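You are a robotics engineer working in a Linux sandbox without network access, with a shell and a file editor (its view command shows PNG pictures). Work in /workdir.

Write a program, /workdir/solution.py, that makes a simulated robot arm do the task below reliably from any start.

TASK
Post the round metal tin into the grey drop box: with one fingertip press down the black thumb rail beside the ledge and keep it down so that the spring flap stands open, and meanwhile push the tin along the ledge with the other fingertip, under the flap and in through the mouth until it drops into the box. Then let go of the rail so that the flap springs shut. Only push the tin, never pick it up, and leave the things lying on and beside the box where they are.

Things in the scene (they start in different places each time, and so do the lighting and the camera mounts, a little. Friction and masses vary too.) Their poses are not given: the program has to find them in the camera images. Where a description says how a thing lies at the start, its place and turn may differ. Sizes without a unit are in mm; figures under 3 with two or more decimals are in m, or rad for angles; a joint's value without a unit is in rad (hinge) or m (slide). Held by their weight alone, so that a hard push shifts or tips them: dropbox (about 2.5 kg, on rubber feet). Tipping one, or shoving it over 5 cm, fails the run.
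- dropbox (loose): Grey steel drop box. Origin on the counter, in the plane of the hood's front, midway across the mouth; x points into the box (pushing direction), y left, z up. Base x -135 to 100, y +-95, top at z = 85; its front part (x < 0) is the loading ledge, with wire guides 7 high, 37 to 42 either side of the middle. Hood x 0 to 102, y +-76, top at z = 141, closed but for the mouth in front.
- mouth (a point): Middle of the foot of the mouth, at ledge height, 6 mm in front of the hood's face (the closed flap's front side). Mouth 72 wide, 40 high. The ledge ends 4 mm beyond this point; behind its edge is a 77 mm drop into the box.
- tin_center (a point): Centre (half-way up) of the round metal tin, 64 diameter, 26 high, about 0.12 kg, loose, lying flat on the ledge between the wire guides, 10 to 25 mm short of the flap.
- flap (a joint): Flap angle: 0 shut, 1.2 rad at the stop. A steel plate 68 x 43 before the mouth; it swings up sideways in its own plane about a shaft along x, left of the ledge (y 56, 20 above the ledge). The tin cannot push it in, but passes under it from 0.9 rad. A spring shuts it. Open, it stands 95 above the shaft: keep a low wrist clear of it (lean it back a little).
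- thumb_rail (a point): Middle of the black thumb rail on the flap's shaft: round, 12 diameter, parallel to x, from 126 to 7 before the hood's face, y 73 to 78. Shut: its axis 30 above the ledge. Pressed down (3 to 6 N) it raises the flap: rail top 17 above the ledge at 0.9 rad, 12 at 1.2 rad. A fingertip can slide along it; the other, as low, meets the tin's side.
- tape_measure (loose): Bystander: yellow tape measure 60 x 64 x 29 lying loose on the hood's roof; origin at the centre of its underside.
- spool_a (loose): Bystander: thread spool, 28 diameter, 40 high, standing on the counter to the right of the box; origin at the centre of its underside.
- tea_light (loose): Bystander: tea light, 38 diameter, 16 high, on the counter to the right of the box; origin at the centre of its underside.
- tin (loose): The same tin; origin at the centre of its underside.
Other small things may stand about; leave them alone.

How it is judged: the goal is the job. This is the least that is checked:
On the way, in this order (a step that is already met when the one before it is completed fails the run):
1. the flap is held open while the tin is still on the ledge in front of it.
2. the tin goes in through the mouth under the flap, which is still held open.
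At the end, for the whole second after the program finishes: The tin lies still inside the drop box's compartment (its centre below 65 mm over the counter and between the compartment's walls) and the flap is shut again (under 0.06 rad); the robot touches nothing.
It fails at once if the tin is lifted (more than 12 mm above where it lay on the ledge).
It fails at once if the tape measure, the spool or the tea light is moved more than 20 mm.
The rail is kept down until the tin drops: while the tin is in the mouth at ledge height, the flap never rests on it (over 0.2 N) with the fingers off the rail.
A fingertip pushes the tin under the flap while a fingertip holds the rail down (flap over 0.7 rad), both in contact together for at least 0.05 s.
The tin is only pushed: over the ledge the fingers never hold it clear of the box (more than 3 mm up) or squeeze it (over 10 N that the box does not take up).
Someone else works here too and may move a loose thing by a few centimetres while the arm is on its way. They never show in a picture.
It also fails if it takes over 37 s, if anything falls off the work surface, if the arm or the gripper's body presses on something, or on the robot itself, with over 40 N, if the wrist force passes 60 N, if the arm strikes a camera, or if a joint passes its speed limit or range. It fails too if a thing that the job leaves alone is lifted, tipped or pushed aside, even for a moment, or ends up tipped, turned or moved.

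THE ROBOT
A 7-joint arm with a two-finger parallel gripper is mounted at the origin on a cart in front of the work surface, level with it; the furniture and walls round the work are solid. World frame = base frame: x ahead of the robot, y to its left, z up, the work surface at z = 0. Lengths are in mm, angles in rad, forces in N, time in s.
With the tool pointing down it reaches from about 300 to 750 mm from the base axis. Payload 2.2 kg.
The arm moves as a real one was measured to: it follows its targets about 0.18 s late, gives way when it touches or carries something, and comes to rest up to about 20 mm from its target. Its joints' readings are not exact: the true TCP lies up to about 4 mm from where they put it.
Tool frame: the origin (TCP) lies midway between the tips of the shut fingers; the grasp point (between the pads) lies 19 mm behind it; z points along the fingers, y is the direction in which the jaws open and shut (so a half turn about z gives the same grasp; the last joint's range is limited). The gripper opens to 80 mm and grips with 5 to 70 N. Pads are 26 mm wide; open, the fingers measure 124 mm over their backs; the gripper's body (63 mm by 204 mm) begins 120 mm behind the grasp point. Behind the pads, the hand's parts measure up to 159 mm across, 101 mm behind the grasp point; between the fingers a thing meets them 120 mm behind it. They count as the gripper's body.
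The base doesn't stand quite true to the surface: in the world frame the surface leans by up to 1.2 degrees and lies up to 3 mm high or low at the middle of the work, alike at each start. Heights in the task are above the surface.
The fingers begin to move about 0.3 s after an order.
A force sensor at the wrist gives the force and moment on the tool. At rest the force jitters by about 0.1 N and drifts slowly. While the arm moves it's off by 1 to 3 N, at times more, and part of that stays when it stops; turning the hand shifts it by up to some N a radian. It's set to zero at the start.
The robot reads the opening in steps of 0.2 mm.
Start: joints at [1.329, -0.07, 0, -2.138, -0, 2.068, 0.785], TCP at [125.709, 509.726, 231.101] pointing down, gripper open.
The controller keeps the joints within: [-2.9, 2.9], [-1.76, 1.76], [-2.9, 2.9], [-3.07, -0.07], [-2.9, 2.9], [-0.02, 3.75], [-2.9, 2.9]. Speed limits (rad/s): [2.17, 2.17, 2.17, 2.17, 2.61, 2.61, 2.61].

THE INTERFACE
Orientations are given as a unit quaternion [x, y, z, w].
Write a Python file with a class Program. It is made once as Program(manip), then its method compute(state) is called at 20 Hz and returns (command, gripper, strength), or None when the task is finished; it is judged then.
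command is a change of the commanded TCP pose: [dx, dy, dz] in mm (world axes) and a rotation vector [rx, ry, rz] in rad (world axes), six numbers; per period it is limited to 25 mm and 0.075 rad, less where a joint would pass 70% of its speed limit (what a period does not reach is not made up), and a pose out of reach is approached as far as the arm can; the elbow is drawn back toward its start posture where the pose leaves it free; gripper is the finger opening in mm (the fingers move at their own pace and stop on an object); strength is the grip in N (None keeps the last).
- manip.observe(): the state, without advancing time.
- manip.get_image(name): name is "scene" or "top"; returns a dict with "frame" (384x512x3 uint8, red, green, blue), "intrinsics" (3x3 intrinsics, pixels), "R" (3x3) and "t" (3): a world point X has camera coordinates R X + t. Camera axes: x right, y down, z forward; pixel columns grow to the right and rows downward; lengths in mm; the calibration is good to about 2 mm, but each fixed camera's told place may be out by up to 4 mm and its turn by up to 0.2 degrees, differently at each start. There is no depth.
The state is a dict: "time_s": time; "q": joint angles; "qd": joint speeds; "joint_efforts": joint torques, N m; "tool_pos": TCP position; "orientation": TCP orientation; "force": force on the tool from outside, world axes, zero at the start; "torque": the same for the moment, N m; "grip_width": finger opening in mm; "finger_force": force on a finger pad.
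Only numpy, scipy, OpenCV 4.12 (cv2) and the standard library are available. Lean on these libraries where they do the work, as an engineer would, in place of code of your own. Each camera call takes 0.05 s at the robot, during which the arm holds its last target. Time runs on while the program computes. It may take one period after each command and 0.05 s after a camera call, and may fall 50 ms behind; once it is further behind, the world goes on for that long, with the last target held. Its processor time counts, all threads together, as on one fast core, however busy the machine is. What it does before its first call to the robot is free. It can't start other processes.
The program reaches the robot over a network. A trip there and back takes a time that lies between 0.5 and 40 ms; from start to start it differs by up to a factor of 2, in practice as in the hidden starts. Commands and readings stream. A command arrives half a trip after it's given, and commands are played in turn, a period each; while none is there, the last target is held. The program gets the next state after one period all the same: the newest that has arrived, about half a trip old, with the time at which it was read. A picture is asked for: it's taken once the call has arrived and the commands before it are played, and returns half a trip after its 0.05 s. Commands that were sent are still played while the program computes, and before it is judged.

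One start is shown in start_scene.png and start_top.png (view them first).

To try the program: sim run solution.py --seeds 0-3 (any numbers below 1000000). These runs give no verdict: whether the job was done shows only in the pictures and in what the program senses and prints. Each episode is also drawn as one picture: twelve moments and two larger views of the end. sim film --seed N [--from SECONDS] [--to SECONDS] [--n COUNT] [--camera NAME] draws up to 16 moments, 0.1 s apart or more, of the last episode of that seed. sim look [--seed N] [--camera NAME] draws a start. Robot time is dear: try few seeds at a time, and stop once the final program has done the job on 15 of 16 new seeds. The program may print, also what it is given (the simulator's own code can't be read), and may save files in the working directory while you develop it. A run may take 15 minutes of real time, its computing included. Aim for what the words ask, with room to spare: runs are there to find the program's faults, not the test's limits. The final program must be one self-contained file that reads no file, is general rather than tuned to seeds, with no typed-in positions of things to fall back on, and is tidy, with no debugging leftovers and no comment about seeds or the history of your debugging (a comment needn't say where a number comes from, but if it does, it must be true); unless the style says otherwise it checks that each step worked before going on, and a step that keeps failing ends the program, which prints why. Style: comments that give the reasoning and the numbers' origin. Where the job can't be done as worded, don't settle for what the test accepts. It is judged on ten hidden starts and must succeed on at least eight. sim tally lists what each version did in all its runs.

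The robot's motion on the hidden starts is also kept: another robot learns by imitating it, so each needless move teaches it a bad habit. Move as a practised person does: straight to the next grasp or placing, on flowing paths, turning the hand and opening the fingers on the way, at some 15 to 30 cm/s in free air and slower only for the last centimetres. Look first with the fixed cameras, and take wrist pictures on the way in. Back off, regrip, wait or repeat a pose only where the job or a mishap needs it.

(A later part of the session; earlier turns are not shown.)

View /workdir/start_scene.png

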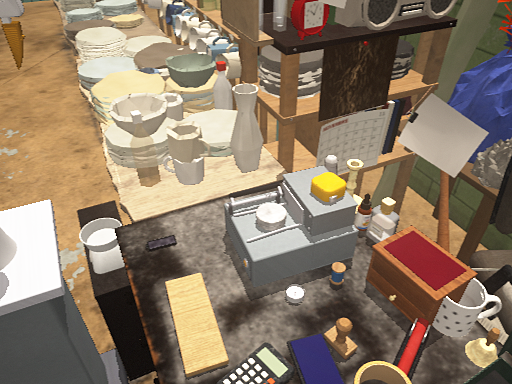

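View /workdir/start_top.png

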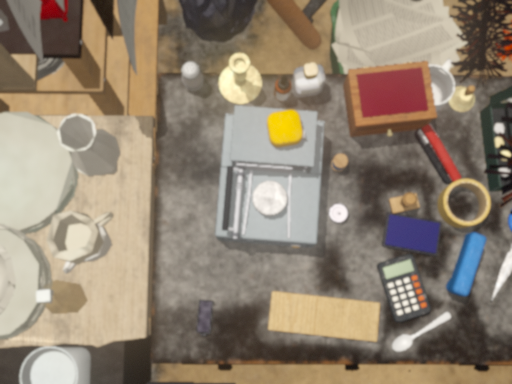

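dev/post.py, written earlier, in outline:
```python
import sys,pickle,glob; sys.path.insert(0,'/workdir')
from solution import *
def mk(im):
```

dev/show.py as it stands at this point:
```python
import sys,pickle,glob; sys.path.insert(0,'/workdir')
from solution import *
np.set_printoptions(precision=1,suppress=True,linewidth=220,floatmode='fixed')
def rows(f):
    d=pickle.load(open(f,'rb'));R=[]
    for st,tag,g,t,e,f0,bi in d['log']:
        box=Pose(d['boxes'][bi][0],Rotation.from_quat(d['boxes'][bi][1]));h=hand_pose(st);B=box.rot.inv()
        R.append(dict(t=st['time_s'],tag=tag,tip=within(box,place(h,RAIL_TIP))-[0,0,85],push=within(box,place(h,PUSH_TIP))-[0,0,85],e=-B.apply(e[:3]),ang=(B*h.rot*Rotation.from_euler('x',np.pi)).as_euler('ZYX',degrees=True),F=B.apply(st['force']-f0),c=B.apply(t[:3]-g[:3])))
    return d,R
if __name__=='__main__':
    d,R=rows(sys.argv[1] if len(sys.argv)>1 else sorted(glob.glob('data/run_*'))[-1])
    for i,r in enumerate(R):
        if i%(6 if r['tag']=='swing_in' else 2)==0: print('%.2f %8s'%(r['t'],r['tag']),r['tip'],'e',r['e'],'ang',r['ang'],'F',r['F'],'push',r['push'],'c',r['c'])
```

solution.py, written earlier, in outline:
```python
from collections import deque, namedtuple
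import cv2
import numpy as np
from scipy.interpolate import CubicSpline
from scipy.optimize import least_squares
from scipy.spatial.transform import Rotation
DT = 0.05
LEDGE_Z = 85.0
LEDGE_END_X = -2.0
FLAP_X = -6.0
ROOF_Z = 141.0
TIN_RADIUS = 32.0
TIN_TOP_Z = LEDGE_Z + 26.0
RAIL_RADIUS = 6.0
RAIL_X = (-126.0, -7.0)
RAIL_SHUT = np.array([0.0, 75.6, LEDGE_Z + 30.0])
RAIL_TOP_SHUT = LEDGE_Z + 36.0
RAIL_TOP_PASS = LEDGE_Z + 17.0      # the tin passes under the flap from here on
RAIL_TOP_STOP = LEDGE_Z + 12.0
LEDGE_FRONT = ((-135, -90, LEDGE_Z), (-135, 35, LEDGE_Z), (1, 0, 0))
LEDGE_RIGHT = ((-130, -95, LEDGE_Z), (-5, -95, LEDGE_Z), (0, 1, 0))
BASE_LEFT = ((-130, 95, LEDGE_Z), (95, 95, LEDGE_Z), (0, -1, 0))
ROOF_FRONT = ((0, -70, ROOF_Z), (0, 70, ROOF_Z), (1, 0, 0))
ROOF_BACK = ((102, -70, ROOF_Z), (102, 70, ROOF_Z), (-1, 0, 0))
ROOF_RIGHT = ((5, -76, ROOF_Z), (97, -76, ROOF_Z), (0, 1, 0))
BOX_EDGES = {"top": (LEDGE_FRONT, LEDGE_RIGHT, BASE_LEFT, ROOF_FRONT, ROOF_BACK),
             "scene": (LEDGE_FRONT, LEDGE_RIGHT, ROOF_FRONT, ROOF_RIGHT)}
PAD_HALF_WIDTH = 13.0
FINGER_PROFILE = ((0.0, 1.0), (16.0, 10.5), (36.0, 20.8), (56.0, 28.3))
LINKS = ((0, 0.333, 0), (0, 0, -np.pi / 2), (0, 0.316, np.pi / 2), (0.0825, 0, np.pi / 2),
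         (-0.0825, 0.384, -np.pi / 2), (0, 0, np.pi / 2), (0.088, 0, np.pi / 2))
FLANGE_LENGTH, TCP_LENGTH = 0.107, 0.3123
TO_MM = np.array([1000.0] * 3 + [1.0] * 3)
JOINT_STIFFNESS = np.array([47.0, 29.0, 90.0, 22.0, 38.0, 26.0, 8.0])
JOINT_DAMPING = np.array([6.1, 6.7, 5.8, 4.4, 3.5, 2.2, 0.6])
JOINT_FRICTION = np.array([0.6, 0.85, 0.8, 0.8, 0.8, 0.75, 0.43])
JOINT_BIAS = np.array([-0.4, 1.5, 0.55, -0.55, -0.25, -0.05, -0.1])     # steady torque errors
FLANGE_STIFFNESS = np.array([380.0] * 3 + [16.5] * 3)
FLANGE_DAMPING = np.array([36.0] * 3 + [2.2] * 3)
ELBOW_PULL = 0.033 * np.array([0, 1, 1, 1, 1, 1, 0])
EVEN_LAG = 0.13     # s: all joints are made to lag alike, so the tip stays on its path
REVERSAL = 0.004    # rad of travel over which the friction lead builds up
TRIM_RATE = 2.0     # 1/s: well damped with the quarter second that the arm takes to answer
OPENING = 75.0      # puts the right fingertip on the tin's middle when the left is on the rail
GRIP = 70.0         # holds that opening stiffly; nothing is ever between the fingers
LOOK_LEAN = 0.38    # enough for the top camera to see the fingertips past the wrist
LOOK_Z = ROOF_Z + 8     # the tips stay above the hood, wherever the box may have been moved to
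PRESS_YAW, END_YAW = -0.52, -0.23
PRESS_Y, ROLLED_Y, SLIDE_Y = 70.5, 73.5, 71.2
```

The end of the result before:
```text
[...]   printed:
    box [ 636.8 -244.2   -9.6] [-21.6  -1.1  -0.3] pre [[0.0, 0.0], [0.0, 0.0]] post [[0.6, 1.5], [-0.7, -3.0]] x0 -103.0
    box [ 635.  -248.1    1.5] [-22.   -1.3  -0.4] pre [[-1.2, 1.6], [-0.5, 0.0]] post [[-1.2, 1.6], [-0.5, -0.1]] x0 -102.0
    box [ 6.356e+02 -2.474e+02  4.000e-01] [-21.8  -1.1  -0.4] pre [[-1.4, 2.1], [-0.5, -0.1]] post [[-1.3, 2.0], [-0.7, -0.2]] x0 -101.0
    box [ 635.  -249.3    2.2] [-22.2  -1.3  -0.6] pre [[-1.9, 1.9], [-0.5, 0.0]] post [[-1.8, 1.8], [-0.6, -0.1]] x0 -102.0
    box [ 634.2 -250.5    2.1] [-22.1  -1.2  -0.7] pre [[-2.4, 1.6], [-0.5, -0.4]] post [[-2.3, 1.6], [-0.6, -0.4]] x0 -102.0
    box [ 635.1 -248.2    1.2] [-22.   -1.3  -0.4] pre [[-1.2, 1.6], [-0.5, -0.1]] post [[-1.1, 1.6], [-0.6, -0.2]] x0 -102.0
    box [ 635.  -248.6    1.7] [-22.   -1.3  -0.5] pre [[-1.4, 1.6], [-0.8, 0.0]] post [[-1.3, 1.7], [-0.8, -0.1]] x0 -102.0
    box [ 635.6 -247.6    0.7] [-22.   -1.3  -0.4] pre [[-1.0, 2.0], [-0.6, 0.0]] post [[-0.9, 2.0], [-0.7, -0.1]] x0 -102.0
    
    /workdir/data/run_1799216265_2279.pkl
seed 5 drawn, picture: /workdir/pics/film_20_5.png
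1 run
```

```bash
cd /workdir; cat > dev/fo.py <<'E'
from post import *
import solution
d=pickle.load(open(sorted(glob.glob('data/run_*'))[-1],'rb'));o=[]
bs=solution.best_shift
def spy(im,p,n,*a):
    global P,N;P,N=p,n;return bs(im,p,n,*a)
solution.best_shift=spy
ims=[d['ims'][i] for i in (2,6,8,10,12)]+[pickle.load(open(sorted(glob.glob('data/run_*'))[0],'rb'))['ims'][2]]
for im in ims:
    v=mk(im);sh,sc=fingertip_shift(v);s=9;h=36;print(sh,sc)
    u0=v.project(place(v.hand,[0,0,-15])).round()-h
    M=np.array([[s,0,(-u0[0]+.5)*s-.5],[0,s,(-u0[1]+.5)*s-.5]],float)
    I=cv2.warpAffine(v.rgb[...,::-1].astype(np.uint8),M,(2*h*s,2*h*s),flags=cv2.INTER_CUBIC)
    for p in P+sh: cv2.circle(I,tuple((M@np.r_[p,1]).round().astype(int)),1,(255,0,0),-1)
    o.append(I)
cv2.imwrite('z.png',np.vstack([np.hstack(o[:3]),np.hstack(o[3:])]))
E
python3 dev/fo.py
```

View /workdir/z.png

```text
[-1.25  1.62] 0.5299128
[-1.88  1.88] 0.516712
[-2.38  1.62] 0.5370314
[-1.25  1.62] 0.495379
[-1.38  1.62] 0.50391394
[-3.    3.12] 0.53778046
```

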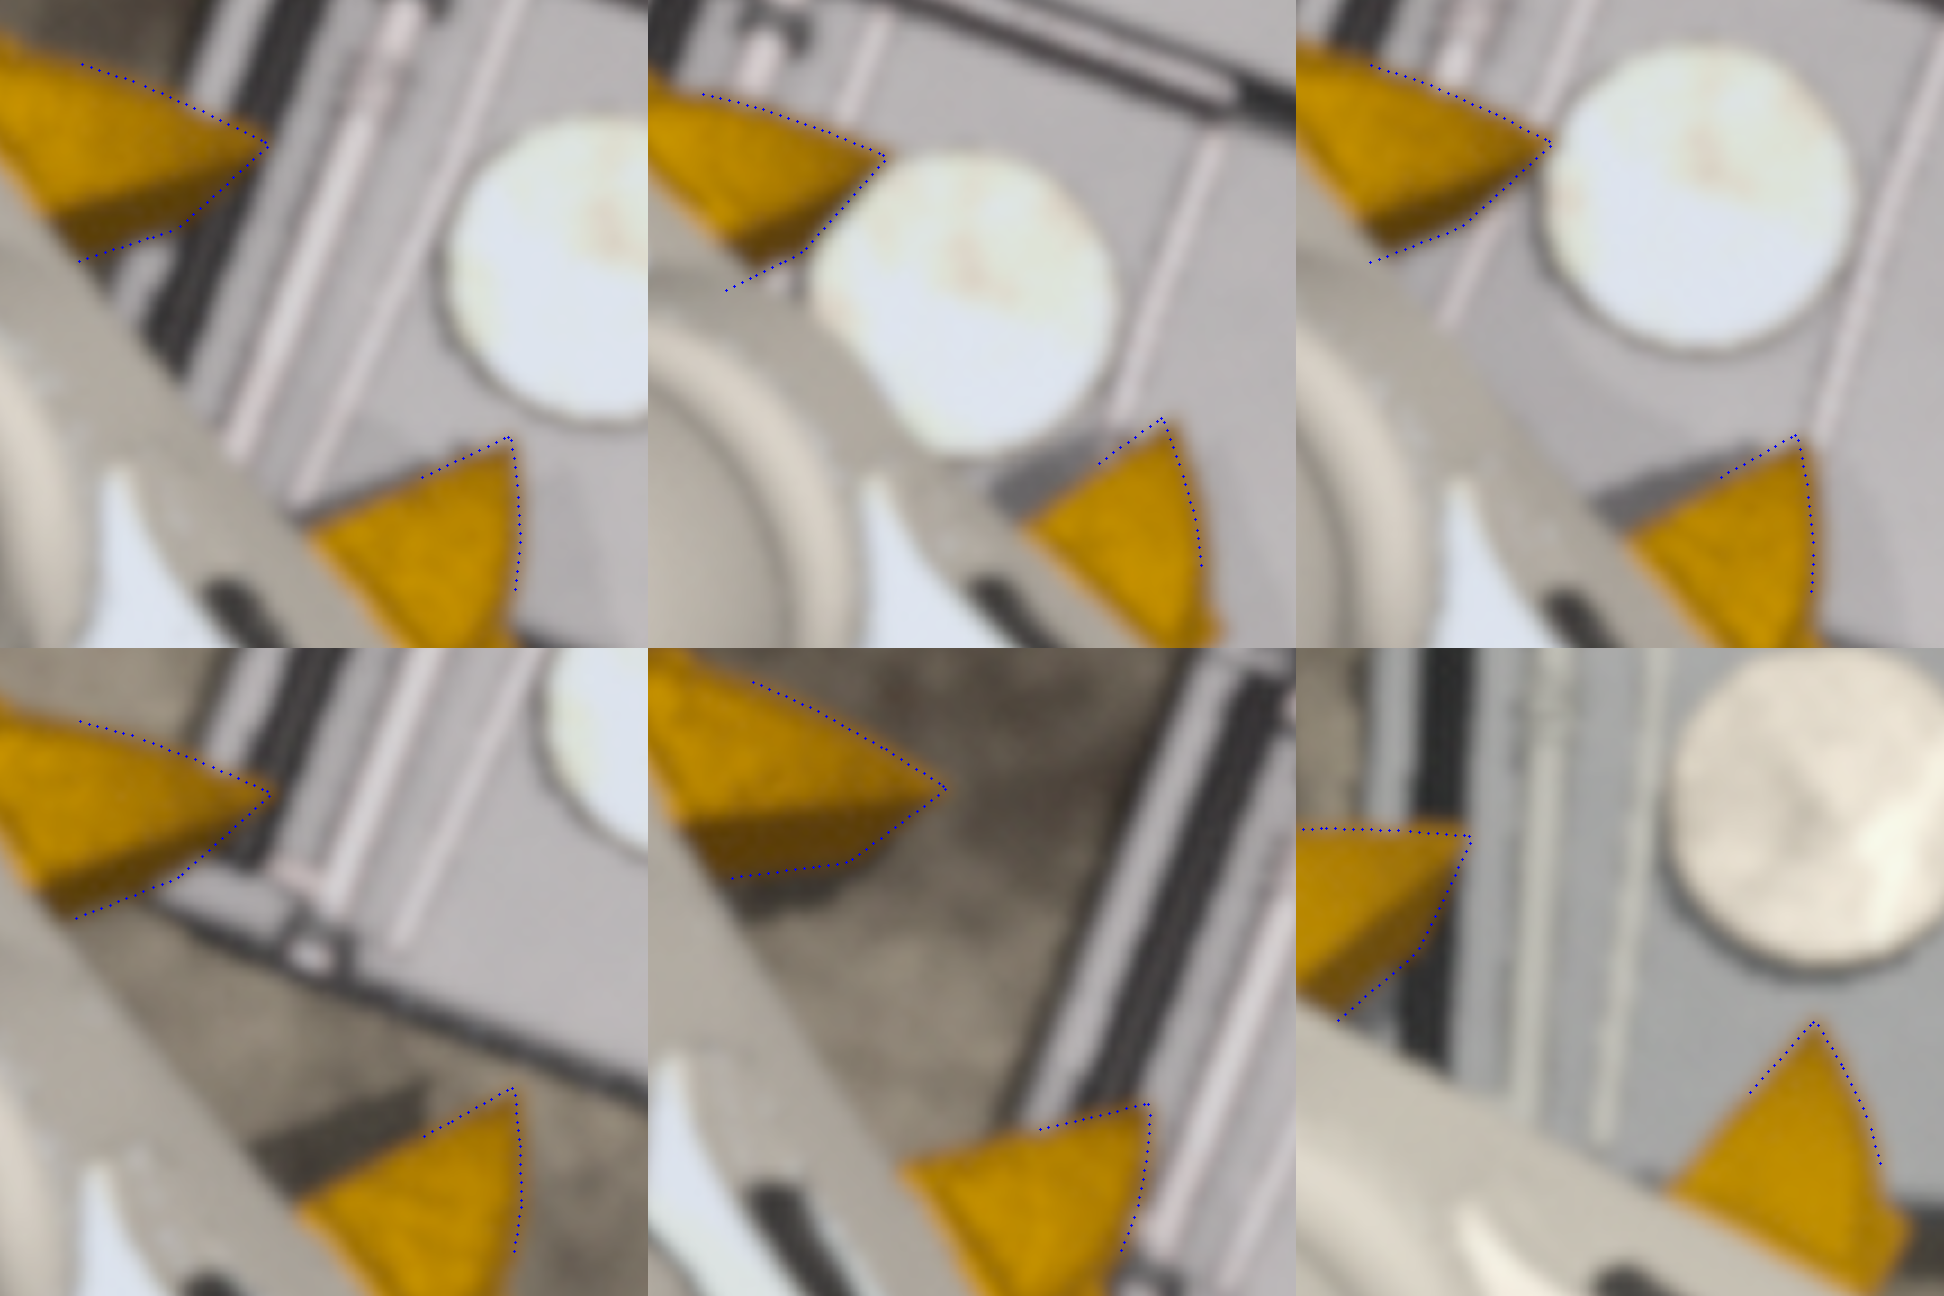

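```bash
cd /workdir; cat > dev/fo2.py <<'E'
from post import *
fs=sorted(glob.glob('data/run_*'))
d=pickle.load(open(fs[-1],'rb'))
oth=[pickle.load(open(f,'rb'))['ims'] for f in fs[:4]]
F={'ratio':lambda r:(r[...,0]-r[...,2])/(r[...,0]+40),'lin':lambda r:(r[...,0]-r[...,2])/250,'r120':lambda r:1.5*(r[...,0]-r[...,2])/(r[...,0]+160)}
for k in (0,1):
  for n,f in F.items():
    S=[]
    for im in d['ims'][2+k::2]+[o[2+k] for o in oth]:
        v=mk(im);v.orange=f(v.rgb);s,sc=fingertip_shift(v);S.append([*s,sc])
    S=np.array(S);print(v.name,n,'std',S[:7,:2].std(0));print(S.T)
E
python3 dev/fo2.py
```

```text
top ratio std [0.43 0.2 ]
[[-1.25 -1.38 -1.88 -2.38 -1.25 -1.38 -1.   -3.   -1.5   1.   -1.88]
 [ 1.62  2.12  1.88  1.62  1.62  1.62  2.    3.12  3.75  1.62 -0.38]
 [ 0.53  0.5   0.52  0.54  0.5   0.5   0.49  0.54  0.52  0.55  0.45]]
top lin std [0.33 0.15]
[[-1.5  -1.62 -1.88 -2.38 -1.5  -1.62 -1.25 -3.12 -1.88  0.75 -2.12]
 [ 1.75  2.12  2.    1.75  1.75  1.75  2.    3.12  4.    1.62 -0.25]
 [ 0.41  0.4   0.4   0.41  0.38  0.39  0.38  0.44  0.39  0.41  0.28]]
top r120 std [0.38 0.19]
[[-1.38 -1.5  -1.88 -2.38 -1.38 -1.5  -1.12 -3.12 -1.62  0.88 -2.  ]
 [ 1.75  2.12  2.    1.75  1.62  1.62  2.    3.12  3.75  1.62 -0.38]
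 [ 0.49  0.47  0.48  0.49  0.45  0.47  0.46  0.51  0.48  0.5   0.38]]
scene ratio std [0.09 0.13]
[[-0.5  -0.5  -0.5  -0.5  -0.5  -0.75 -0.62  0.   -2.38 -1.   -2.38]
 [ 0.   -0.12  0.   -0.38 -0.12  0.    0.    0.25  0.25  0.62 -0.12]
 [ 0.69  0.64  0.71  0.69  0.64  0.66  0.64  0.69  0.62  0.71  0.65]]
scene lin std [0.16 0.14]
[[-0.5  -0.62 -0.38 -0.5  -0.5  -0.88 -0.75  0.   -2.5  -1.   -2.38]
 [ 0.25  0.    0.25 -0.12  0.12  0.25  0.25  0.38  0.38  0.75  0.  ]
 [ 0.51  0.45  0.55  0.52  0.41  0.48  0.45  0.56  0.5   0.55  0.42]]
scene r120 std [0.11 0.14]
[[-0.5  -0.62 -0.38 -0.5  -0.5  -0.75 -0.62  0.   -2.5  -1.   -2.38]
 [ 0.12 -0.12  0.12 -0.25  0.    0.12  0.12  0.25  0.25  0.62 -0.12]
 [ 0.62  0.58  0.65  0.63  0.55  0.59  0.57  0.65  0.58  0.66  0.57]]
```

```bash
cd /workdir; cat > dev/summ.py <<'E'
from show import *
from post import mk
n=int(sys.argv[1])
for f in sorted(glob.glob('data/run_*'))[-n:]:
    d,R=rows(f);g=lambda tag,k:np.array([r[k] for r in R if r['tag']==tag]);box=Pose(d['boxes'][-1][0],Rotation.from_quat(d['boxes'][-1][1]))
    P=g('push','tip');cr=g('push','push')[:,0]>-72;F=g('push','F');o=[]
    for im in d['ims'][4:]:
        v=mk(im);v.shift=d['shifts'][3];o.append((round(float(rail_is_up(v,box)),2),round(float(find_tin(v,box)[1]),2)))
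    mv=[]
    for im in (d['ims'][3],d['ims'][-1]):
        v=mk(im);v.shift=d['shifts'][3];_,p,nn=outline(v,box,BOX_EDGES['scene']);mv.append(best_shift(cv2.GaussianBlur(v.grey,(0,0),.8),p,nn,3,60.)[0])
    sc=[round(float(fingertip_shift(mk(im))[1]),2) for im in d['ims'][2:4]]
    print(f[-9:],box.pos,'y',P[:,1].min().round(1),P[:,1].max().round(1),'z',P[cr,2].min().round(1),P[cr,2].max().round(1),'xend',g('push','push')[-1,0].round(1),'Fx',F[:,0].min().round(1),'Fy',F[cr,1].min().round(1),F[cr,1].max().round(1),'Fz',F[cr,2].min().round(1),F[:,2].max().round(1),o,'boxmove px',mv[1]-mv[0],sc)
E
cat solution.py dev/logtail.py > dev/logged.py; sim run dev/logged.py --seeds 6-11 | grep -v -E "drawn|pkl|^ *$"; python3 dev/summ.py 6; cat solution.py
```

```text
seed 6: ran (11.72 s, 0.12 s of it while the program computed)
  peaks (forces smoothed over 0.04 s; joint_speed as a share of its limit): {'wrist_N': 5.66, 'joint_speed': 0.31}
  printed:
    box [ 613.2 -237.7   -5.8] [-19.1  -0.9  -0.2] pre [[0.0, 0.0], [0.0, 0.0]] post [[1.4, 0.2], [-0.6, -2.6]] x0 -90.0
    box [ 613.2 -241.3    1.2] [-19.4  -1.1  -0.4] pre [[-0.4, 0.9], [-0.6, -1.0]] post [[-0.3, 0.8], [-0.8, -1.0]] x0 -89.0
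    The tin is in the box and the flap is shut.
seed 7: ran (11.91 s, 0.12 s of it while the program computed)
  peaks (forces smoothed over 0.04 s; joint_speed as a share of its limit): {'wrist_N': 5.82, 'joint_speed': 0.32}
  printed:
    box [ 614.8 -225.1   -8.7] [-23.1  -0.9  -0. ] pre [[0.0, 0.0], [0.0, 0.0]] post [[1.1, -1.0], [-0.4, -2.0]] x0 -99.0
    box [ 616.4 -229.9    0.8] [-23.4  -1.   -0.2] pre [[-1.5, 1.1], [-1.4, 0.6]] post [[-1.4, 0.9], [-1.6, 0.6]] x0 -99.0
    The tin is in the box and the flap is shut.
seed 8: ran (11.72 s, 0.13 s of it while the program computed)
  peaks (forces smoothed over 0.04 s; joint_speed as a share of its limit): {'wrist_N': 10.14, 'joint_speed': 0.3}
  printed:
    box [ 637.6 -161.6   -6.7] [-8.5 -0.7 -0.4] pre [[0.0, 0.0], [0.0, 0.0]] post [[1.2, 2.0], [-0.6, -1.6]] x0 -91.0
    box [ 636.3 -164.4   -1.3] [-8.7 -0.8 -0.7] pre [[-0.1, 2.0], [0.0, -0.2]] post [[-0.0, 1.9], [-0.2, -0.3]] x0 -91.0
    The tin is in the box and the flap is shut.
seed 9: ran (19.99 s, 0.18 s of it while the program computed)
  peaks (forces smoothed over 0.04 s; joint_speed as a share of its limit): {'wrist_N': 17.5, 'joint_speed': 0.45}
  printed:
    box [ 618.9 -225.1   -5.5] [-8.7 -0.7 -0.1] pre [[0.0, 0.0], [0.0, 0.0]] post [[0.2, -2.3], [-2.3, -2.5]] x0 -94.0
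    box [ 618.9 -229.6    1.4] [-9.  -0.8 -0.4] pre [[-1.9, -1.4], [-2.4, -1.0]] post [[-1.8, -1.5], [-2.6, -1.0]] x0 -93.0
    Attempt 1 failed: the flap has not shut
    box [ 6.188e+02 -2.315e+02  4.000e-01] [-9.1 -0.8 -1.2] pre [[-2.4, -1.6], [-2.4, -1.0]] post [[-2.3, -1.7], [-2.6, -1.0]] x0 -93.0
    The tin is in the box and the flap is shut.
seed 10: ran (12.06 s, 0.06 s of it while the program computed)
  peaks (forces smoothed over 0.04 s; joint_speed as a share of its limit): {'wrist_N': 9.12, 'joint_speed': 0.29}
  printed:
    box [ 611.3 -318.6   -3.7] [-24.9  -0.8  -0.1] pre [[0.0, 0.0], [0.0, 0.0]] post [[0.2, -0.0], [0.0, -3.0]] x0 -97.0
    box [ 611.6 -322.     1.7] [-25.   -0.9  -0.3] pre [[-1.9, 0.9], [-0.9, -1.8]] post [[-1.8, 0.8], [-1.0, -1.8]] x0 -96.0
    The tin is in the box and the flap is shut.
seed 11: ran (12.11 s, 0.12 s of it while the program computed)
  peaks (forces smoothed over 0.04 s; joint_speed as a share of its limit): {'wrist_N': 8.2, 'joint_speed': 0.32}
  printed:
    box [ 601.1 -223.3   -8.4] [-28.   -0.6  -0.6] pre [[0.0, 0.0], [0.0, 0.0]] post [[3.6, 1.3], [0.8, -0.9]] x0 -101.0
    box [ 6.059e+02 -2.309e+02  3.000e-01] [-28.3  -0.9  -0.7] pre [[-0.5, 4.5], [-2.6, 1.0]] post [[-0.4, 4.5], [-2.7, 0.9]] x0 -101.0
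    The tin is in the box and the flap is shut.
6 run
_2364.pkl [ 613.24 -241.33    1.21] y 69.5 72.7 z 8.8 11.3 xend -27.9 Fx -3.8 Fy -0.6 0.2 Fz 2.8 5.4 [(0.4, 0.96), (0.98, 0.47)] boxmove px [0.12 0.00] [0.38, 0.66]
_2368.pkl [ 616.45 -229.94    0.77] y 69.0 72.5 z 8.4 10.9 xend -28.2 Fx -3.5 Fy -0.8 0.6 Fz 3.3 5.4 [(0.34, 0.9), (1.0, 0.28)] boxmove px [0.12 0.12] [0.55, 0.63]
_2370.pkl [ 636.25 -164.41   -1.29] y 68.9 72.8 z 9.3 10.3 xend -27.6 Fx -6.3 Fy -0.8 0.8 Fz 4.4 9.3 [(0.2, 0.83), (1.0, 0.29)] boxmove px [ 0.00 -0.12] [0.52, 0.63]
_2369.pkl [ 618.79 -231.50    0.38] y 65.9 73.8 z 7.4 13.6 xend -31.6 Fx -14.2 Fy -7.3 1.2 Fz 2.9 10.2 [(0.28, 0.96), (0.52, 0.47), (0.77, 0.25), (0.23, 0.35), (0.26, 0.41), (1.0, 0.39)] boxmove px [0.00 0.00] [0.51, 0.71]
_2398.pkl [ 611.64 -322.01    1.75] y 69.8 73.3 z 8.2 11.0 xend -29.2 Fx -6.2 Fy -0.7 0.2 Fz 4.1 8.2 [(0.23, 0.97), (0.96, 0.32)] boxmove px [0.00 0.00] [0.41, 0.6]
_2401.pkl [ 605.92 -230.93    0.28] y 69.0 77.3 z 4.5 10.3 xend -27.0 Fx -5.3 Fy -0.5 4.0 Fz 1.5 7.3 [(0.33, 0.9), (1.0, 0.31)] boxmove px [0.00 0.12] [0.53, 0.69]
"""Post the tin into the drop box.

The left fingertip presses the thumb rail down and slides along it, while the right one, a
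gripper's opening away and just as low, pushes the tin in under the open flap.

Three things shape the program:
* The fingers end in chisel edges about 1 mm thick, which would slip off the round rail if they
  lay along it. So the hand is yawed, and the edge lies level and askew across the rail.
* The cameras and the joint readings each err by more than the rail is wide across its top. So
  the hand arrives leaning back, where both cameras see the fingertips, and the box is measured
  again relative to them. That look also catches anything that was moved in the meantime.
* The arm is soft and its joints rub. So every target is led by what a model of the arm says it
  will give way, and a slow integrator takes out the rest.
"""
from collections import deque, namedtuple

import cv2
import numpy as np
from scipy.interpolate import CubicSpline
from scipy.optimize import least_squares
from scipy.spatial.transform import Rotation

cv2.setNumThreads(1)

DT = 0.05

# The box, in its own frame (mm), from the task's description.
LEDGE_Z = 85.0
LEDGE_END_X = -2.0
FLAP_X = -6.0
ROOF_Z = 141.0
TIN_RADIUS = 32.0
TIN_TOP_Z = LEDGE_Z + 26.0
RAIL_RADIUS = 6.0
RAIL_X = (-126.0, -7.0)
# The rail's stated heights fit an arm of 22 about the shaft. That puts its axis at
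# y = 75.6 when shut, 78 on the way down and 72.5 at the stop.
RAIL_SHUT = np.array([0.0, 75.6, LEDGE_Z + 30.0])
RAIL_TOP_SHUT = LEDGE_Z + 36.0
RAIL_TOP_PASS = LEDGE_Z + 17.0      # the tin passes under the flap from here on
RAIL_TOP_STOP = LEDGE_Z + 12.0

# Edges of the box that each camera sees: two ends and a step toward the brighter side
# (faces that look up are better lit than the box's walls and lighter than the counter).
LEDGE_FRONT = ((-135, -90, LEDGE_Z), (-135, 35, LEDGE_Z), (1, 0, 0))
LEDGE_RIGHT = ((-130, -95, LEDGE_Z), (-5, -95, LEDGE_Z), (0, 1, 0))
BASE_LEFT = ((-130, 95, LEDGE_Z), (95, 95, LEDGE_Z), (0, -1, 0))
ROOF_FRONT = ((0, -70, ROOF_Z), (0, 70, ROOF_Z), (1, 0, 0))
ROOF_BACK = ((102, -70, ROOF_Z), (102, 70, ROOF_Z), (-1, 0, 0))
ROOF_RIGHT = ((5, -76, ROOF_Z), (97, -76, ROOF_Z), (0, 1, 0))
BOX_EDGES = {"top": (LEDGE_FRONT, LEDGE_RIGHT, BASE_LEFT, ROOF_FRONT, ROOF_BACK),
             "scene": (LEDGE_FRONT, LEDGE_RIGHT, ROOF_FRONT, ROOF_RIGHT)}

# A finger is a wedge that ends in a chisel edge as wide as the pad. Its thickness at
# several distances from that edge was measured in a close picture from the scene camera.
PAD_HALF_WIDTH = 13.0
FINGER_PROFILE = ((0.0, 1.0), (16.0, 10.5), (36.0, 20.8), (56.0, 28.3))

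# The arm's links (a, d, twist; m and rad, modified Denavit-Hartenberg) are those of a Franka
# Panda, which reproduce the reported TCP pose. The other figures (SI units) were fitted to
# recorded moves.
LINKS = ((0, 0.333, 0), (0, 0, -np.pi / 2), (0, 0.316, np.pi / 2), (0.0825, 0, np.pi / 2),
         (-0.0825, 0.384, -np.pi / 2), (0, 0, np.pi / 2), (0.088, 0, np.pi / 2))
FLANGE_LENGTH, TCP_LENGTH = 0.107, 0.3123
TO_MM = np.array([1000.0] * 3 + [1.0] * 3)
JOINT_STIFFNESS = np.array([47.0, 29.0, 90.0, 22.0, 38.0, 26.0, 8.0])
JOINT_DAMPING = np.array([6.1, 6.7, 5.8, 4.4, 3.5, 2.2, 0.6])
JOINT_FRICTION = np.array([0.6, 0.85, 0.8, 0.8, 0.8, 0.75, 0.43])
JOINT_BIAS = np.array([-0.4, 1.5, 0.55, -0.55, -0.25, -0.05, -0.1])     # steady torque errors
FLANGE_STIFFNESS = np.array([380.0] * 3 + [16.5] * 3)
FLANGE_DAMPING = np.array([36.0] * 3 + [2.2] * 3)
# Per period, the controller draws the elbow back by this share, which keeps some joints turning.
ELBOW_PULL = 0.033 * np.array([0, 1, 1, 1, 1, 1, 0])
EVEN_LAG = 0.13     # s: all joints are made to lag alike, so the tip stays on its path
REVERSAL = 0.004    # rad of travel over which the friction lead builds up
TRIM_RATE = 2.0     # 1/s: well damped with the quarter second that the arm takes to answer

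OPENING = 75.0      # puts the right fingertip on the tin's middle when the left is on the rail
GRIP = 70.0         # holds that opening stiffly; nothing is ever between the fingers
LOOK_LEAN = 0.38    # enough for the top camera to see the fingertips past the wrist
LOOK_Z = ROOF_Z + 8     # the tips stay above the hood, wherever the box may have been moved to
# The yaw spreads the 26 mm edge over 13 mm across the rail. It also puts the left finger ahead,
# so it must shrink for that finger to end 6 mm short of the flap. That is left to the last part
# of the push, where the hand then pivots on the rail and friction keeps the finger in place.
PRESS_YAW, END_YAW = -0.52, -0.23
# Going down, the rail rolls under the finger and carries it outward until it is level with the
# shaft, then back in. The press follows that, as the arm is too soft to resist. Sliding trials
# put the middle of the pressed rail's top at about y = 71.
PRESS_Y, ROLLED_Y, SLIDE_Y = 70.5, 73.5, 71.2
TIN_GAP = 9.0                   # the right finger comes down this far behind the tin
END_X = LEDGE_END_X + 5 - TIN_RADIUS    # leaves the tin's centre 5 mm past the ledge's end
PRESS_Z = RAIL_TOP_STOP - 3     # aims through the stop, yet clear of the ledge if the rail is missed
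HOLD_FORCE = 8.0                # the rail needs up to 6 N; much more would drag the box along
JAM_FORCE = 5.0                 # the tin itself slides with under 1 N

SWING_SPEED, PRESS_SPEED, PUSH_SPEED = 280.0, 24.0, 50.0
# Half-way, the swing about the base is drawn in by 60 mm and lifted by 65. That carries the tips
# at about 250 mm past the crockery on the next table, which stands up to 190 mm high there.
SWING_BOW = np.array([-60.0, 0.0, 65.0])
ATTEMPTS = 3

Pose = namedtuple("Pose", "pos rot")


class Failure(Exception):
    """A step did not work; the message says why."""


def place(pose, points):
    return pose.rot.apply(points) + pose.pos


def within(pose, points):
    return pose.rot.inv().apply(points - pose.pos)


def difference(a, b):
    return np.r_[a.pos - b.pos, (a.rot * b.rot.inv()).as_rotvec()]


def moved(pose, change):
    return Pose(pose.pos + change[:3], Rotation.from_rotvec(change[3:]) * pose.rot)


def turn(yaw):
    return Rotation.from_rotvec([0.0, 0.0, yaw])


def sample(image, pixels):
    pixels = pixels.astype(np.float32)
    return cv2.remap(image, pixels[..., 0], pixels[..., 1], cv2.INTER_LINEAR,
                     borderMode=cv2.BORDER_REPLICATE)


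def grid(first, second):
    return np.stack(np.meshgrid(first, second, indexing="ij"), axis=-1)


class View:
    """One picture, its calibration, and the hand as it stood when it was taken."""

    def __init__(self, name, shot, before, after):
        self.name = name
        self.rgb = shot["frame"].astype(np.float32)
        self.grey = cv2.cvtColor(self.rgb, cv2.COLOR_RGB2GRAY)
        # About 0.6 on the fingers, lit or shaded, and near 0 on the box and the counter.
        self.orange = (self.rgb[..., 0] - self.rgb[..., 2]) / (self.rgb[..., 0] + 40)
        rot, trans = np.asarray(shot["R"]), np.asarray(shot["t"])
        self.matrix = np.asarray(shot["intrinsics"]) @ np.c_[rot, trans]
        self.eye = -rot.T @ trans
        self.axis = rot[2]
        self.hand = moved(hand_pose(before), difference(hand_pose(after), hand_pose(before)) / 2)
        self.opening = after["grip_width"]
        self.shift = np.zeros(2)    # correction to the told calibration, in pixels

    def project(self, points):
        image = points @ self.matrix[:, :3].T + self.matrix[:, 3]
        return image[..., :2] / image[..., 2:] + self.shift

    def flatten(self, image, frame, xy, z):
        """The picture as it lies on the plane at height z of a frame, at the points xy."""
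        points = np.c_[xy.reshape(-1, 2), np.full(xy.size // 2, z)]
        return sample(image, self.project(place(frame, points)).reshape(xy.shape))


def hand_pose(state):
    return Pose(np.array(state["tool_pos"], float), Rotation.from_quat(state["orientation"]))


def step_response(image, pixels, normals):
    """How much the image rises across edges at `pixels` (edge, trial, 2), along their normals."""
    across = 0.8 * normals[:, None]
    return sample(image, pixels + across) - sample(image, pixels - across)


def best_shift(image, pixels, normals, reach, full_step):
    """The shift of an outline that lays it on the image's edges, and the share that then fits."""
    shift = np.zeros(2)
    for span, pitch in ((reach, 1.0), (1.0, 0.125)):
        steps = np.arange(-span, span + pitch / 2, pitch)
        trials = shift + grid(steps, steps).reshape(-1, 2)
        rise = step_response(image, pixels[:, None] + trials, normals)
        score = np.tanh(np.maximum(rise, 0) / full_step).mean(axis=0)
        shift = trials[score.argmax()]
    return shift, score.max()


def band_pass(image):
    """Local contrast, saturated, so that neither the lighting nor bright clutter counts."""
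    return np.tanh((cv2.GaussianBlur(image, (0, 0), 0.7) - cv2.GaussianBlur(image, (0, 0), 3)) / 12)


def search_box(top, centre, reach, yaws):
    """Rough pose of the box: match a sketch of it from above at every place and yaw."""
    cell, half, middle = 4.0, 40, np.array([-20.0, 0.0, 0.0])
    span = np.arange(-half - reach // cell, half + reach // cell + 1) * cell
    plan = band_pass(top.flatten(top.rgb.max(axis=2), Pose(centre, turn(0)), grid(span, span),
                                 LEDGE_Z + 20))
    side = np.arange(-half, half + 1) * cell
    u, v = np.meshgrid(side, side, indexing="ij")
    found = []
    for yaw in yaws:
        x = u * np.cos(yaw) + v * np.sin(yaw) + middle[0]
        y = v * np.cos(yaw) - u * np.sin(yaw)
        sketch = np.full(x.shape, 120, np.float32)                          # counter
        sketch[(x > -133) & (x < 100) & (abs(y) < 93)] = 175                # box
        sketch[(x > -7) & (x < 1) & (abs(y) < 70)] = 130                    # hood's face
        sketch[np.hypot(x + 55, y) < TIN_RADIUS] = 235                      # tin
        sketch[(abs(y - RAIL_SHUT[1]) < RAIL_RADIUS) & (x > RAIL_X[0]) & (x < RAIL_X[1])] = 60
        match = cv2.matchTemplate(plan, band_pass(sketch), cv2.TM_CCORR_NORMED)
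        _, score, _, (col, row) = cv2.minMaxLoc(match)
        found.append((score, yaw, span[row + half], span[col + half]))
    _, yaw, dx, dy = max(found)
    return Pose(centre + [dx, dy, 0] - turn(yaw).apply(middle), turn(yaw))


def rail_edges(view, box):
    """The two sides of the shut rail as this camera sees them; the rail is the darker."""
    sight = within(box, view.eye) - RAIL_SHUT
    out = np.cross(sight, [1, 0, 0])
    out /= np.linalg.norm(out)
    return tuple((RAIL_SHUT + RAIL_RADIUS * side + [RAIL_X[0] + 6, 0, 0],
                  RAIL_SHUT + RAIL_RADIUS * side + [RAIL_X[1] - 10, 0, 0], side)
                 for side in (out, -out))


def outline(view, box, edges):
    """Points every 5 mm along edges: in the box frame, in pixels, and their normals in pixels."""
< truncated lines 274-363 >
...) on the ledge, and the share of its rim that shows an edge."""
    angles = np.linspace(0, 2 * np.pi, 48, endpoint=False)
    rim = np.c_[np.cos(angles), np.sin(angles)]
    xs, ys = np.arange(-150.0, 10.0), np.arange(-50.0, 51.0)
    plan = view.flatten(view.grey, box, grid(xs, ys), TIN_TOP_Z)
    centres = grid(np.arange(-110.0, -33.0), np.arange(-10.0, 11.0)).reshape(-1, 2)
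    inner, outer = (sample(plan, (centres + radius * rim[:, None] - [xs[0], ys[0]])[..., ::-1])
                    for radius in (TIN_RADIUS - 2.5, TIN_RADIUS + 2.0))
    score = np.tanh((inner - outer) / 25).mean(axis=0)
    return centres[score.argmax()], score.max()


def jacobians(q):
    """Jacobians (m, rad) of the flange and of the TCP."""
    frame, axes, origins = np.eye(4), [], []
    for (a, d, twist), angle in zip(LINKS, q):
        ct, st, c, s = np.cos(twist), np.sin(twist), np.cos(angle), np.sin(angle)
        frame = frame @ [[c, -s, 0, a], [s * ct, c * ct, -st, -d * st],
                         [s * st, c * st, ct, d * ct], [0, 0, 0, 1]]
        axes.append(frame[:3, 2])
        origins.append(frame[:3, 3])
    axes, origins = np.array(axes), np.array(origins)
    return [np.r_[np.cross(axes, origins[-1] + length * axes[-1] - origins).T, axes.T]
            for length in (FLANGE_LENGTH, TCP_LENGTH)]


def ease(duration, ramp):
    """Progress from 0 to 1, period by period, at a steady speed between two smooth ramps."""
    count = int(np.ceil(duration / DT))
    times = (np.arange(count) + 0.5) * DT
    speed = np.sin(np.pi / 2 * np.minimum(np.minimum(times, count * DT - times) / ramp, 1)) ** 2
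    return np.cumsum(speed) / speed.sum()


class Servo:
    """Turns the poses that the hand should pass through into commands."""

    def __init__(self, hand, q):
        self.start_q = np.array(q)
        self.goal = self.target = hand
        self.recent = deque([hand] * 8, maxlen=8)
        self.trim = np.zeros(6)
        self.rubbing = np.zeros(7)      # the way each joint last turned, from -1 to 1

    def catch_up(self):
        """The arm has had time to reach the last goal."""
        self.recent.extend([self.goal] * self.recent.maxlen)

    def error(self, hand):
        """Where the hand should be by now (the goals of 4 to 8 periods ago) less where it is."""
        return np.mean([difference(goal, hand) for goal in list(self.recent)[:5]], axis=0)

    def command(self, goal, q, error, load):
        """The change of target that leads to `goal` against the wrench `load` (N, N m)."""
        flange, tcp = jacobians(q)
        pull = ELBOW_PULL * (self.start_q - q)
        travel = pull + np.linalg.pinv(tcp) @ (difference(goal, self.goal) / TO_MM - tcp @ pull)
        self.rubbing = np.clip(self.rubbing + travel / REVERSAL, -1, 1)
        stiffness = np.diag(JOINT_STIFFNESS) + flange.T @ (FLANGE_STIFFNESS[:, None] * flange)
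        damping = np.diag(JOINT_DAMPING) + flange.T @ (FLANGE_DAMPING[:, None] * flange)
        torque = (JOINT_FRICTION * self.rubbing + (damping - EVEN_LAG * stiffness) @ travel / DT
                  - JOINT_BIAS - tcp.T @ load)
        lead = TO_MM * (tcp @ np.linalg.solve(stiffness, torque))
        self.trim += TRIM_RATE * DT * error
        change = difference(moved(goal, lead + self.trim), self.target)
        # Stay inside the robot's limits per period, so that its target and ours remain the same.
        change /= max(1, np.linalg.norm(change[:3]) / 18, np.linalg.norm(change[3:]) / 0.06)
        self.target = moved(self.target, change)
        self.goal = goal
        self.recent.append(goal)
        return change


RAIL_TIP = np.array([0.0, -OPENING / 2, 0.0])           # middle of the left edge, tool frame
PUSH_TIP = np.array([PAD_HALF_WIDTH, OPENING / 2, 0.0])  # front corner of the right edge


def working_pose(box, push_x, rail_y, z, yaw, lean=0.0):
    """The hand's pose from the pushing tip's x, the rail tip's y and their height (box frame)."""
    rot = Rotation.from_euler("ZYX", [yaw, -lean, np.pi])
    tcp = [push_x - rot.apply(PUSH_TIP)[0], rail_y - rot.apply(RAIL_TIP)[1], z]
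    return Pose(place(box, tcp), box.rot * rot)


def track_y(z):
    """Where across the rail the left fingertip belongs when it is at height z."""
    return np.interp(z, [PRESS_Z, LEDGE_Z + 22, RAIL_TOP_SHUT], [SLIDE_Y, ROLLED_Y, PRESS_Y])


class Program:
    def __init__(self, manip):
        self.manip = manip
        self.steps = self.run()
        self.state = self.hand = self.servo = None
        self.box = None
        self.start_x = None     # where the pushing tip comes down, behind the tin
        self.pushed = False
        self.force_zero = np.zeros(3)
        self.force = np.zeros(3)    # smoothed, in the box frame
        self.scene_shift = np.zeros(2)

    def compute(self, state):
        self.state, self.hand = state, hand_pose(state)
        return next(self.steps, None)

    def run(self):
        self.servo = Servo(self.hand, self.state["q"])
        try:
            self.find_box()
        except Failure as failure:
            print("Stopped:", failure)
            return
        yield from self.swing_in()
        for attempt in range(1, ATTEMPTS + 1):
            try:
                yield from self.settle()
                self.measure_at_hand()
                yield from self.line_up()
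                yield from self.press()
                self.check_open()
                yield from self.push()
                yield from self.let_go()
                self.check_posted()
                print("The tin is in the box and the flap is shut.")
                return
            except Failure as failure:
                print(f"Attempt {attempt} failed: {failure}")
            yield from self.back_off()
        print(f"Stopped: {ATTEMPTS} attempts failed.")

    # Looking

    def look(self, name):
        before = self.manip.observe()
        shot = self.manip.get_image(name)
        self.state = self.manip.observe()
        self.hand = hand_pose(self.state)
        return View(name, shot, before, self.state)

    def locate(self, views, rough, shift_errors):
        box, share = fit_box(views, rough, shift_errors)
        if share < 0.5:
            raise Failure("the box's outline was not found")
        self.box = box
        tin, share = find_tin(views[0], box)
        if share > 0.55:
            self.start_x = tin[0] - TIN_RADIUS - TIN_GAP
        elif not self.pushed:   # a tin left half-way in is hidden, but the old start is behind it
            raise Failure("the tin was not seen on the ledge")

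    def find_box(self):
        """Search the top camera's field for the box, turned any way that the arm could serve."""
        top, scene = self.look("top"), self.look("scene")
        centre = top.eye - top.axis * top.eye[2] / top.axis[2]
        rough = search_box(top, centre, 320, np.radians(np.arange(-64, 65, 4)))
        self.locate([top, scene], rough, [2.0, 1.5])    # the cameras' stated errors, in pixels

    def measure_at_hand(self):
        """Measure box and tin again, with both cameras set true by the fingertips."""
        views = [self.look("top"), self.look("scene")]
        self.servo.catch_up()
        for view in views:
            view.shift, share = fingertip_shift(view)
            if share < 0.25:
                raise Failure(f"the {view.name} camera does not see the fingertips")
        yaw = self.box.rot.as_euler("ZYX")[0]
        rough = search_box(views[0], self.box.pos, 90, yaw + np.radians(np.arange(-21, 22, 3)))
        self.locate(views, rough, [0.1, 0.1])
        self.scene_shift = views[1].shift

    def scene(self):
        view = self.look("scene")
        view.shift = self.scene_shift
        return view

    def check_open(self):
        """A finger that rubs past the side of the rail feels much like one that presses it."""
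        if rail_is_up(self.scene(), self.box) > 0.8:
            raise Failure("the fingertip missed the rail")

    def check_posted(self):
        """With the flap shut and the ledge bare, the tin can only be in the box."""
        view = self.scene()
        if rail_is_up(view, self.box) < 0.6:
            raise Failure("the flap has not shut")
        if find_tin(view, self.box)[1] > 0.6:   # shadows on the bare ledge score up to 0.45
            raise Failure("the tin is still on the ledge")

    # Moving

    def tip(self, point):
        return within(self.box, place(self.hand, point))

    def look_pose(self):
        return working_pose(self.box, self.start_x, PRESS_Y, LOOK_Z, PRESS_YAW, LOOK_LEAN)

    def step(self, goal, trim=0.0):
        """One period in free air; `trim` is the share of the error that the integrator gets."""
        error = trim * self.servo.error(self.hand)
        return self.servo.command(goal, self.state["q"], error, np.zeros(6)), OPENING, GRIP

    def step_on_rail(self, goal, preload, sliding=0.0):
        """One period of bearing on the rail, with no more than the holding force."""
        felt = self.box.rot.inv().apply(self.state["force"] - self.force_zero)
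        self.force += 0.5 * (felt - self.force)
        error = self.servo.error(self.hand)
        # The arm gives about 2 mm per N here, so a force error is worth about that in height.
        error[2] = max(0.6 * error[2], 1.5 * (self.force[2] - HOLD_FORCE))
        # Lean into the forces felt, though only in part, or they would feed on themselves.
        load = self.box.rot.apply([sliding * min(0.5 * self.force[0] - 1.5, 0), 0.3 * self.force[1],
                                   min(max(self.force[2], preload), HOLD_FORCE - 1)])
        moment = np.cross(self.hand.rot.apply(RAIL_TIP) / 1000, load)
        return self.servo.command(goal, self.state["q"], error, np.r_[load, moment]), OPENING, GRIP

    def glide(self, end, duration):
        start = self.servo.goal
        for share in ease(duration, duration / 2):
            yield self.step(moved(start, share * difference(end, start)))

    def swing_in(self):
        """One sweep about the base, turning the hand on the way, to just above the ledge."""
        start, end = self.servo.goal, self.look_pose()
        first, last = (np.array([np.hypot(x, y), np.arctan2(y, x), z])
                       for x, y, z in (start.pos, end.pos))
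        u = np.linspace(0, 1, 60)[:, None]
        radius, bearing, z = (first + u * (last - first) + 4 * u * (1 - u) * SWING_BOW).T
        path = np.c_[radius * np.cos(bearing), radius * np.sin(bearing), z]
        length = np.r_[0, np.cumsum(np.linalg.norm(np.diff(path, axis=0), axis=1))]
        curve = CubicSpline(length / length[-1], path)
        ramp = 0.8
        for share in ease(length[-1] / SWING_SPEED + ramp, ramp):
            yield self.step(Pose(curve(share), moved(start, share * difference(end, start)).rot))

    def settle(self):
        """Let the hand slow to 20 mm/s, at which pictures and joint readings agree to 0.5 mm."""
        for _ in range(20):
            tcp = jacobians(self.state["q"])[1]
            if np.linalg.norm(tcp[:3] @ self.state["qd"]) < 0.02:
                return
            yield self.step(self.servo.goal)

    def line_up(self):
        """Stand the hand upright while sinking to just above the rail."""
        start = self.servo.goal
        end = working_pose(self.box, self.start_x, PRESS_Y, RAIL_TOP_SHUT + 5, PRESS_YAW)
        forces = deque(maxlen=5)
        for share in ease(1.3, 0.5):
            forces.append(self.state["force"])
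            yield self.step(moved(start, share * difference(end, start)), trim=0.6)
        for _ in range(40):
            forces.append(self.state["force"])
            miss = self.tip(RAIL_TIP) - within(self.box, place(end, RAIL_TIP))
            if abs(miss[0]) < 4 and abs(miss[1]) < 1.5 and miss[2] < 6:
                self.force_zero, self.force = np.mean(forces, axis=0), np.zeros(3)
                return
            yield self.step(end, trim=1.0)
        raise Failure("the fingertip would not line up over the rail")

    def press(self):
        """Press the rail down until the flap is open wider than the tin needs."""
        z = within(self.box, self.servo.goal.pos)[2]
        for _ in range(70):
            z = max(z - PRESS_SPEED * DT, PRESS_Z)
            yield self.step_on_rail(working_pose(self.box, self.start_x, track_y(z), z, PRESS_YAW),
                                    preload=np.clip(RAIL_TOP_SHUT - z, 0, 3.5))
            if self.tip(RAIL_TIP)[2] < RAIL_TOP_PASS - 1.5:
                return
        raise Failure("the rail would not go down")

    def push(self):
        """Slide along the rail, keeping it on its stop, until the tin is over the ledge's end."""
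        x, z = self.start_x, within(self.box, self.servo.goal.pos)[2]
        speed, unloaded, self.pushed = 0.0, 0, True
        for period in range(100):
            ahead = END_X - self.tip(PUSH_TIP)[0]
            if ahead < 3:       # the arm runs on by about this much
                break
            # The rail pushes back with 3 N or more. Once the tin is under the flap, though,
            # lifting off on a doubtful reading would do more harm than pushing on.
            unloaded = unloaded + 1 if np.linalg.norm(self.force) < 1.3 else 0
            if unloaded > 3 and END_X - ahead + 2 * TIN_RADIUS < FLAP_X:
                raise Failure("the fingertip slipped off the rail")
            # The rail's friction coefficient was measured at about 1; anything well beyond is a jam.
            if -self.force[0] > 1.3 * np.linalg.norm(self.force[1:]) + JAM_FORCE:
                raise Failure("the tin jammed")
            speed = min(speed + 8, PUSH_SPEED, 15 + 1.2 * ahead)
            x += speed * DT
            z = max(z - PRESS_SPEED * DT, PRESS_Z)
            done = min((x - self.start_x) / (END_X - self.start_x), 1)
            yaw = PRESS_YAW + (END_YAW - PRESS_YAW) * done ** 3
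            yield self.step_on_rail(working_pose(self.box, x, track_y(z), z, yaw), preload=3.5,
                                    sliding=min((period + 1) / 4, 1))
        else:
            raise Failure("the push did not reach the mouth")
        # The arm needs 0.2 s to stop, and the tin about as long again to tip and fall clear.
        for _ in range(8):
            yield self.step_on_rail(working_pose(self.box, END_X, SLIDE_Y, PRESS_Z, END_YAW), 3.5)

    def let_go(self):
        """Rise off the rail, drawing back from the flap as it comes down."""
        yield from self.glide(working_pose(self.box, END_X - 25, SLIDE_Y, LOOK_Z + 10, END_YAW), 1.0)
        yield from self.settle()

    def back_off(self):
        """After a mishap: straight up from whatever is touched, then back to where we look."""
        here = self.servo.goal
        rise = LOOK_Z - within(self.box, here.pos)[2]
        if rise > 10:
            yield from self.glide(Pose(here.pos + [0, 0, rise], here.rot), 0.8)
        yield from self.glide(self.look_pose(), 1.2)
```

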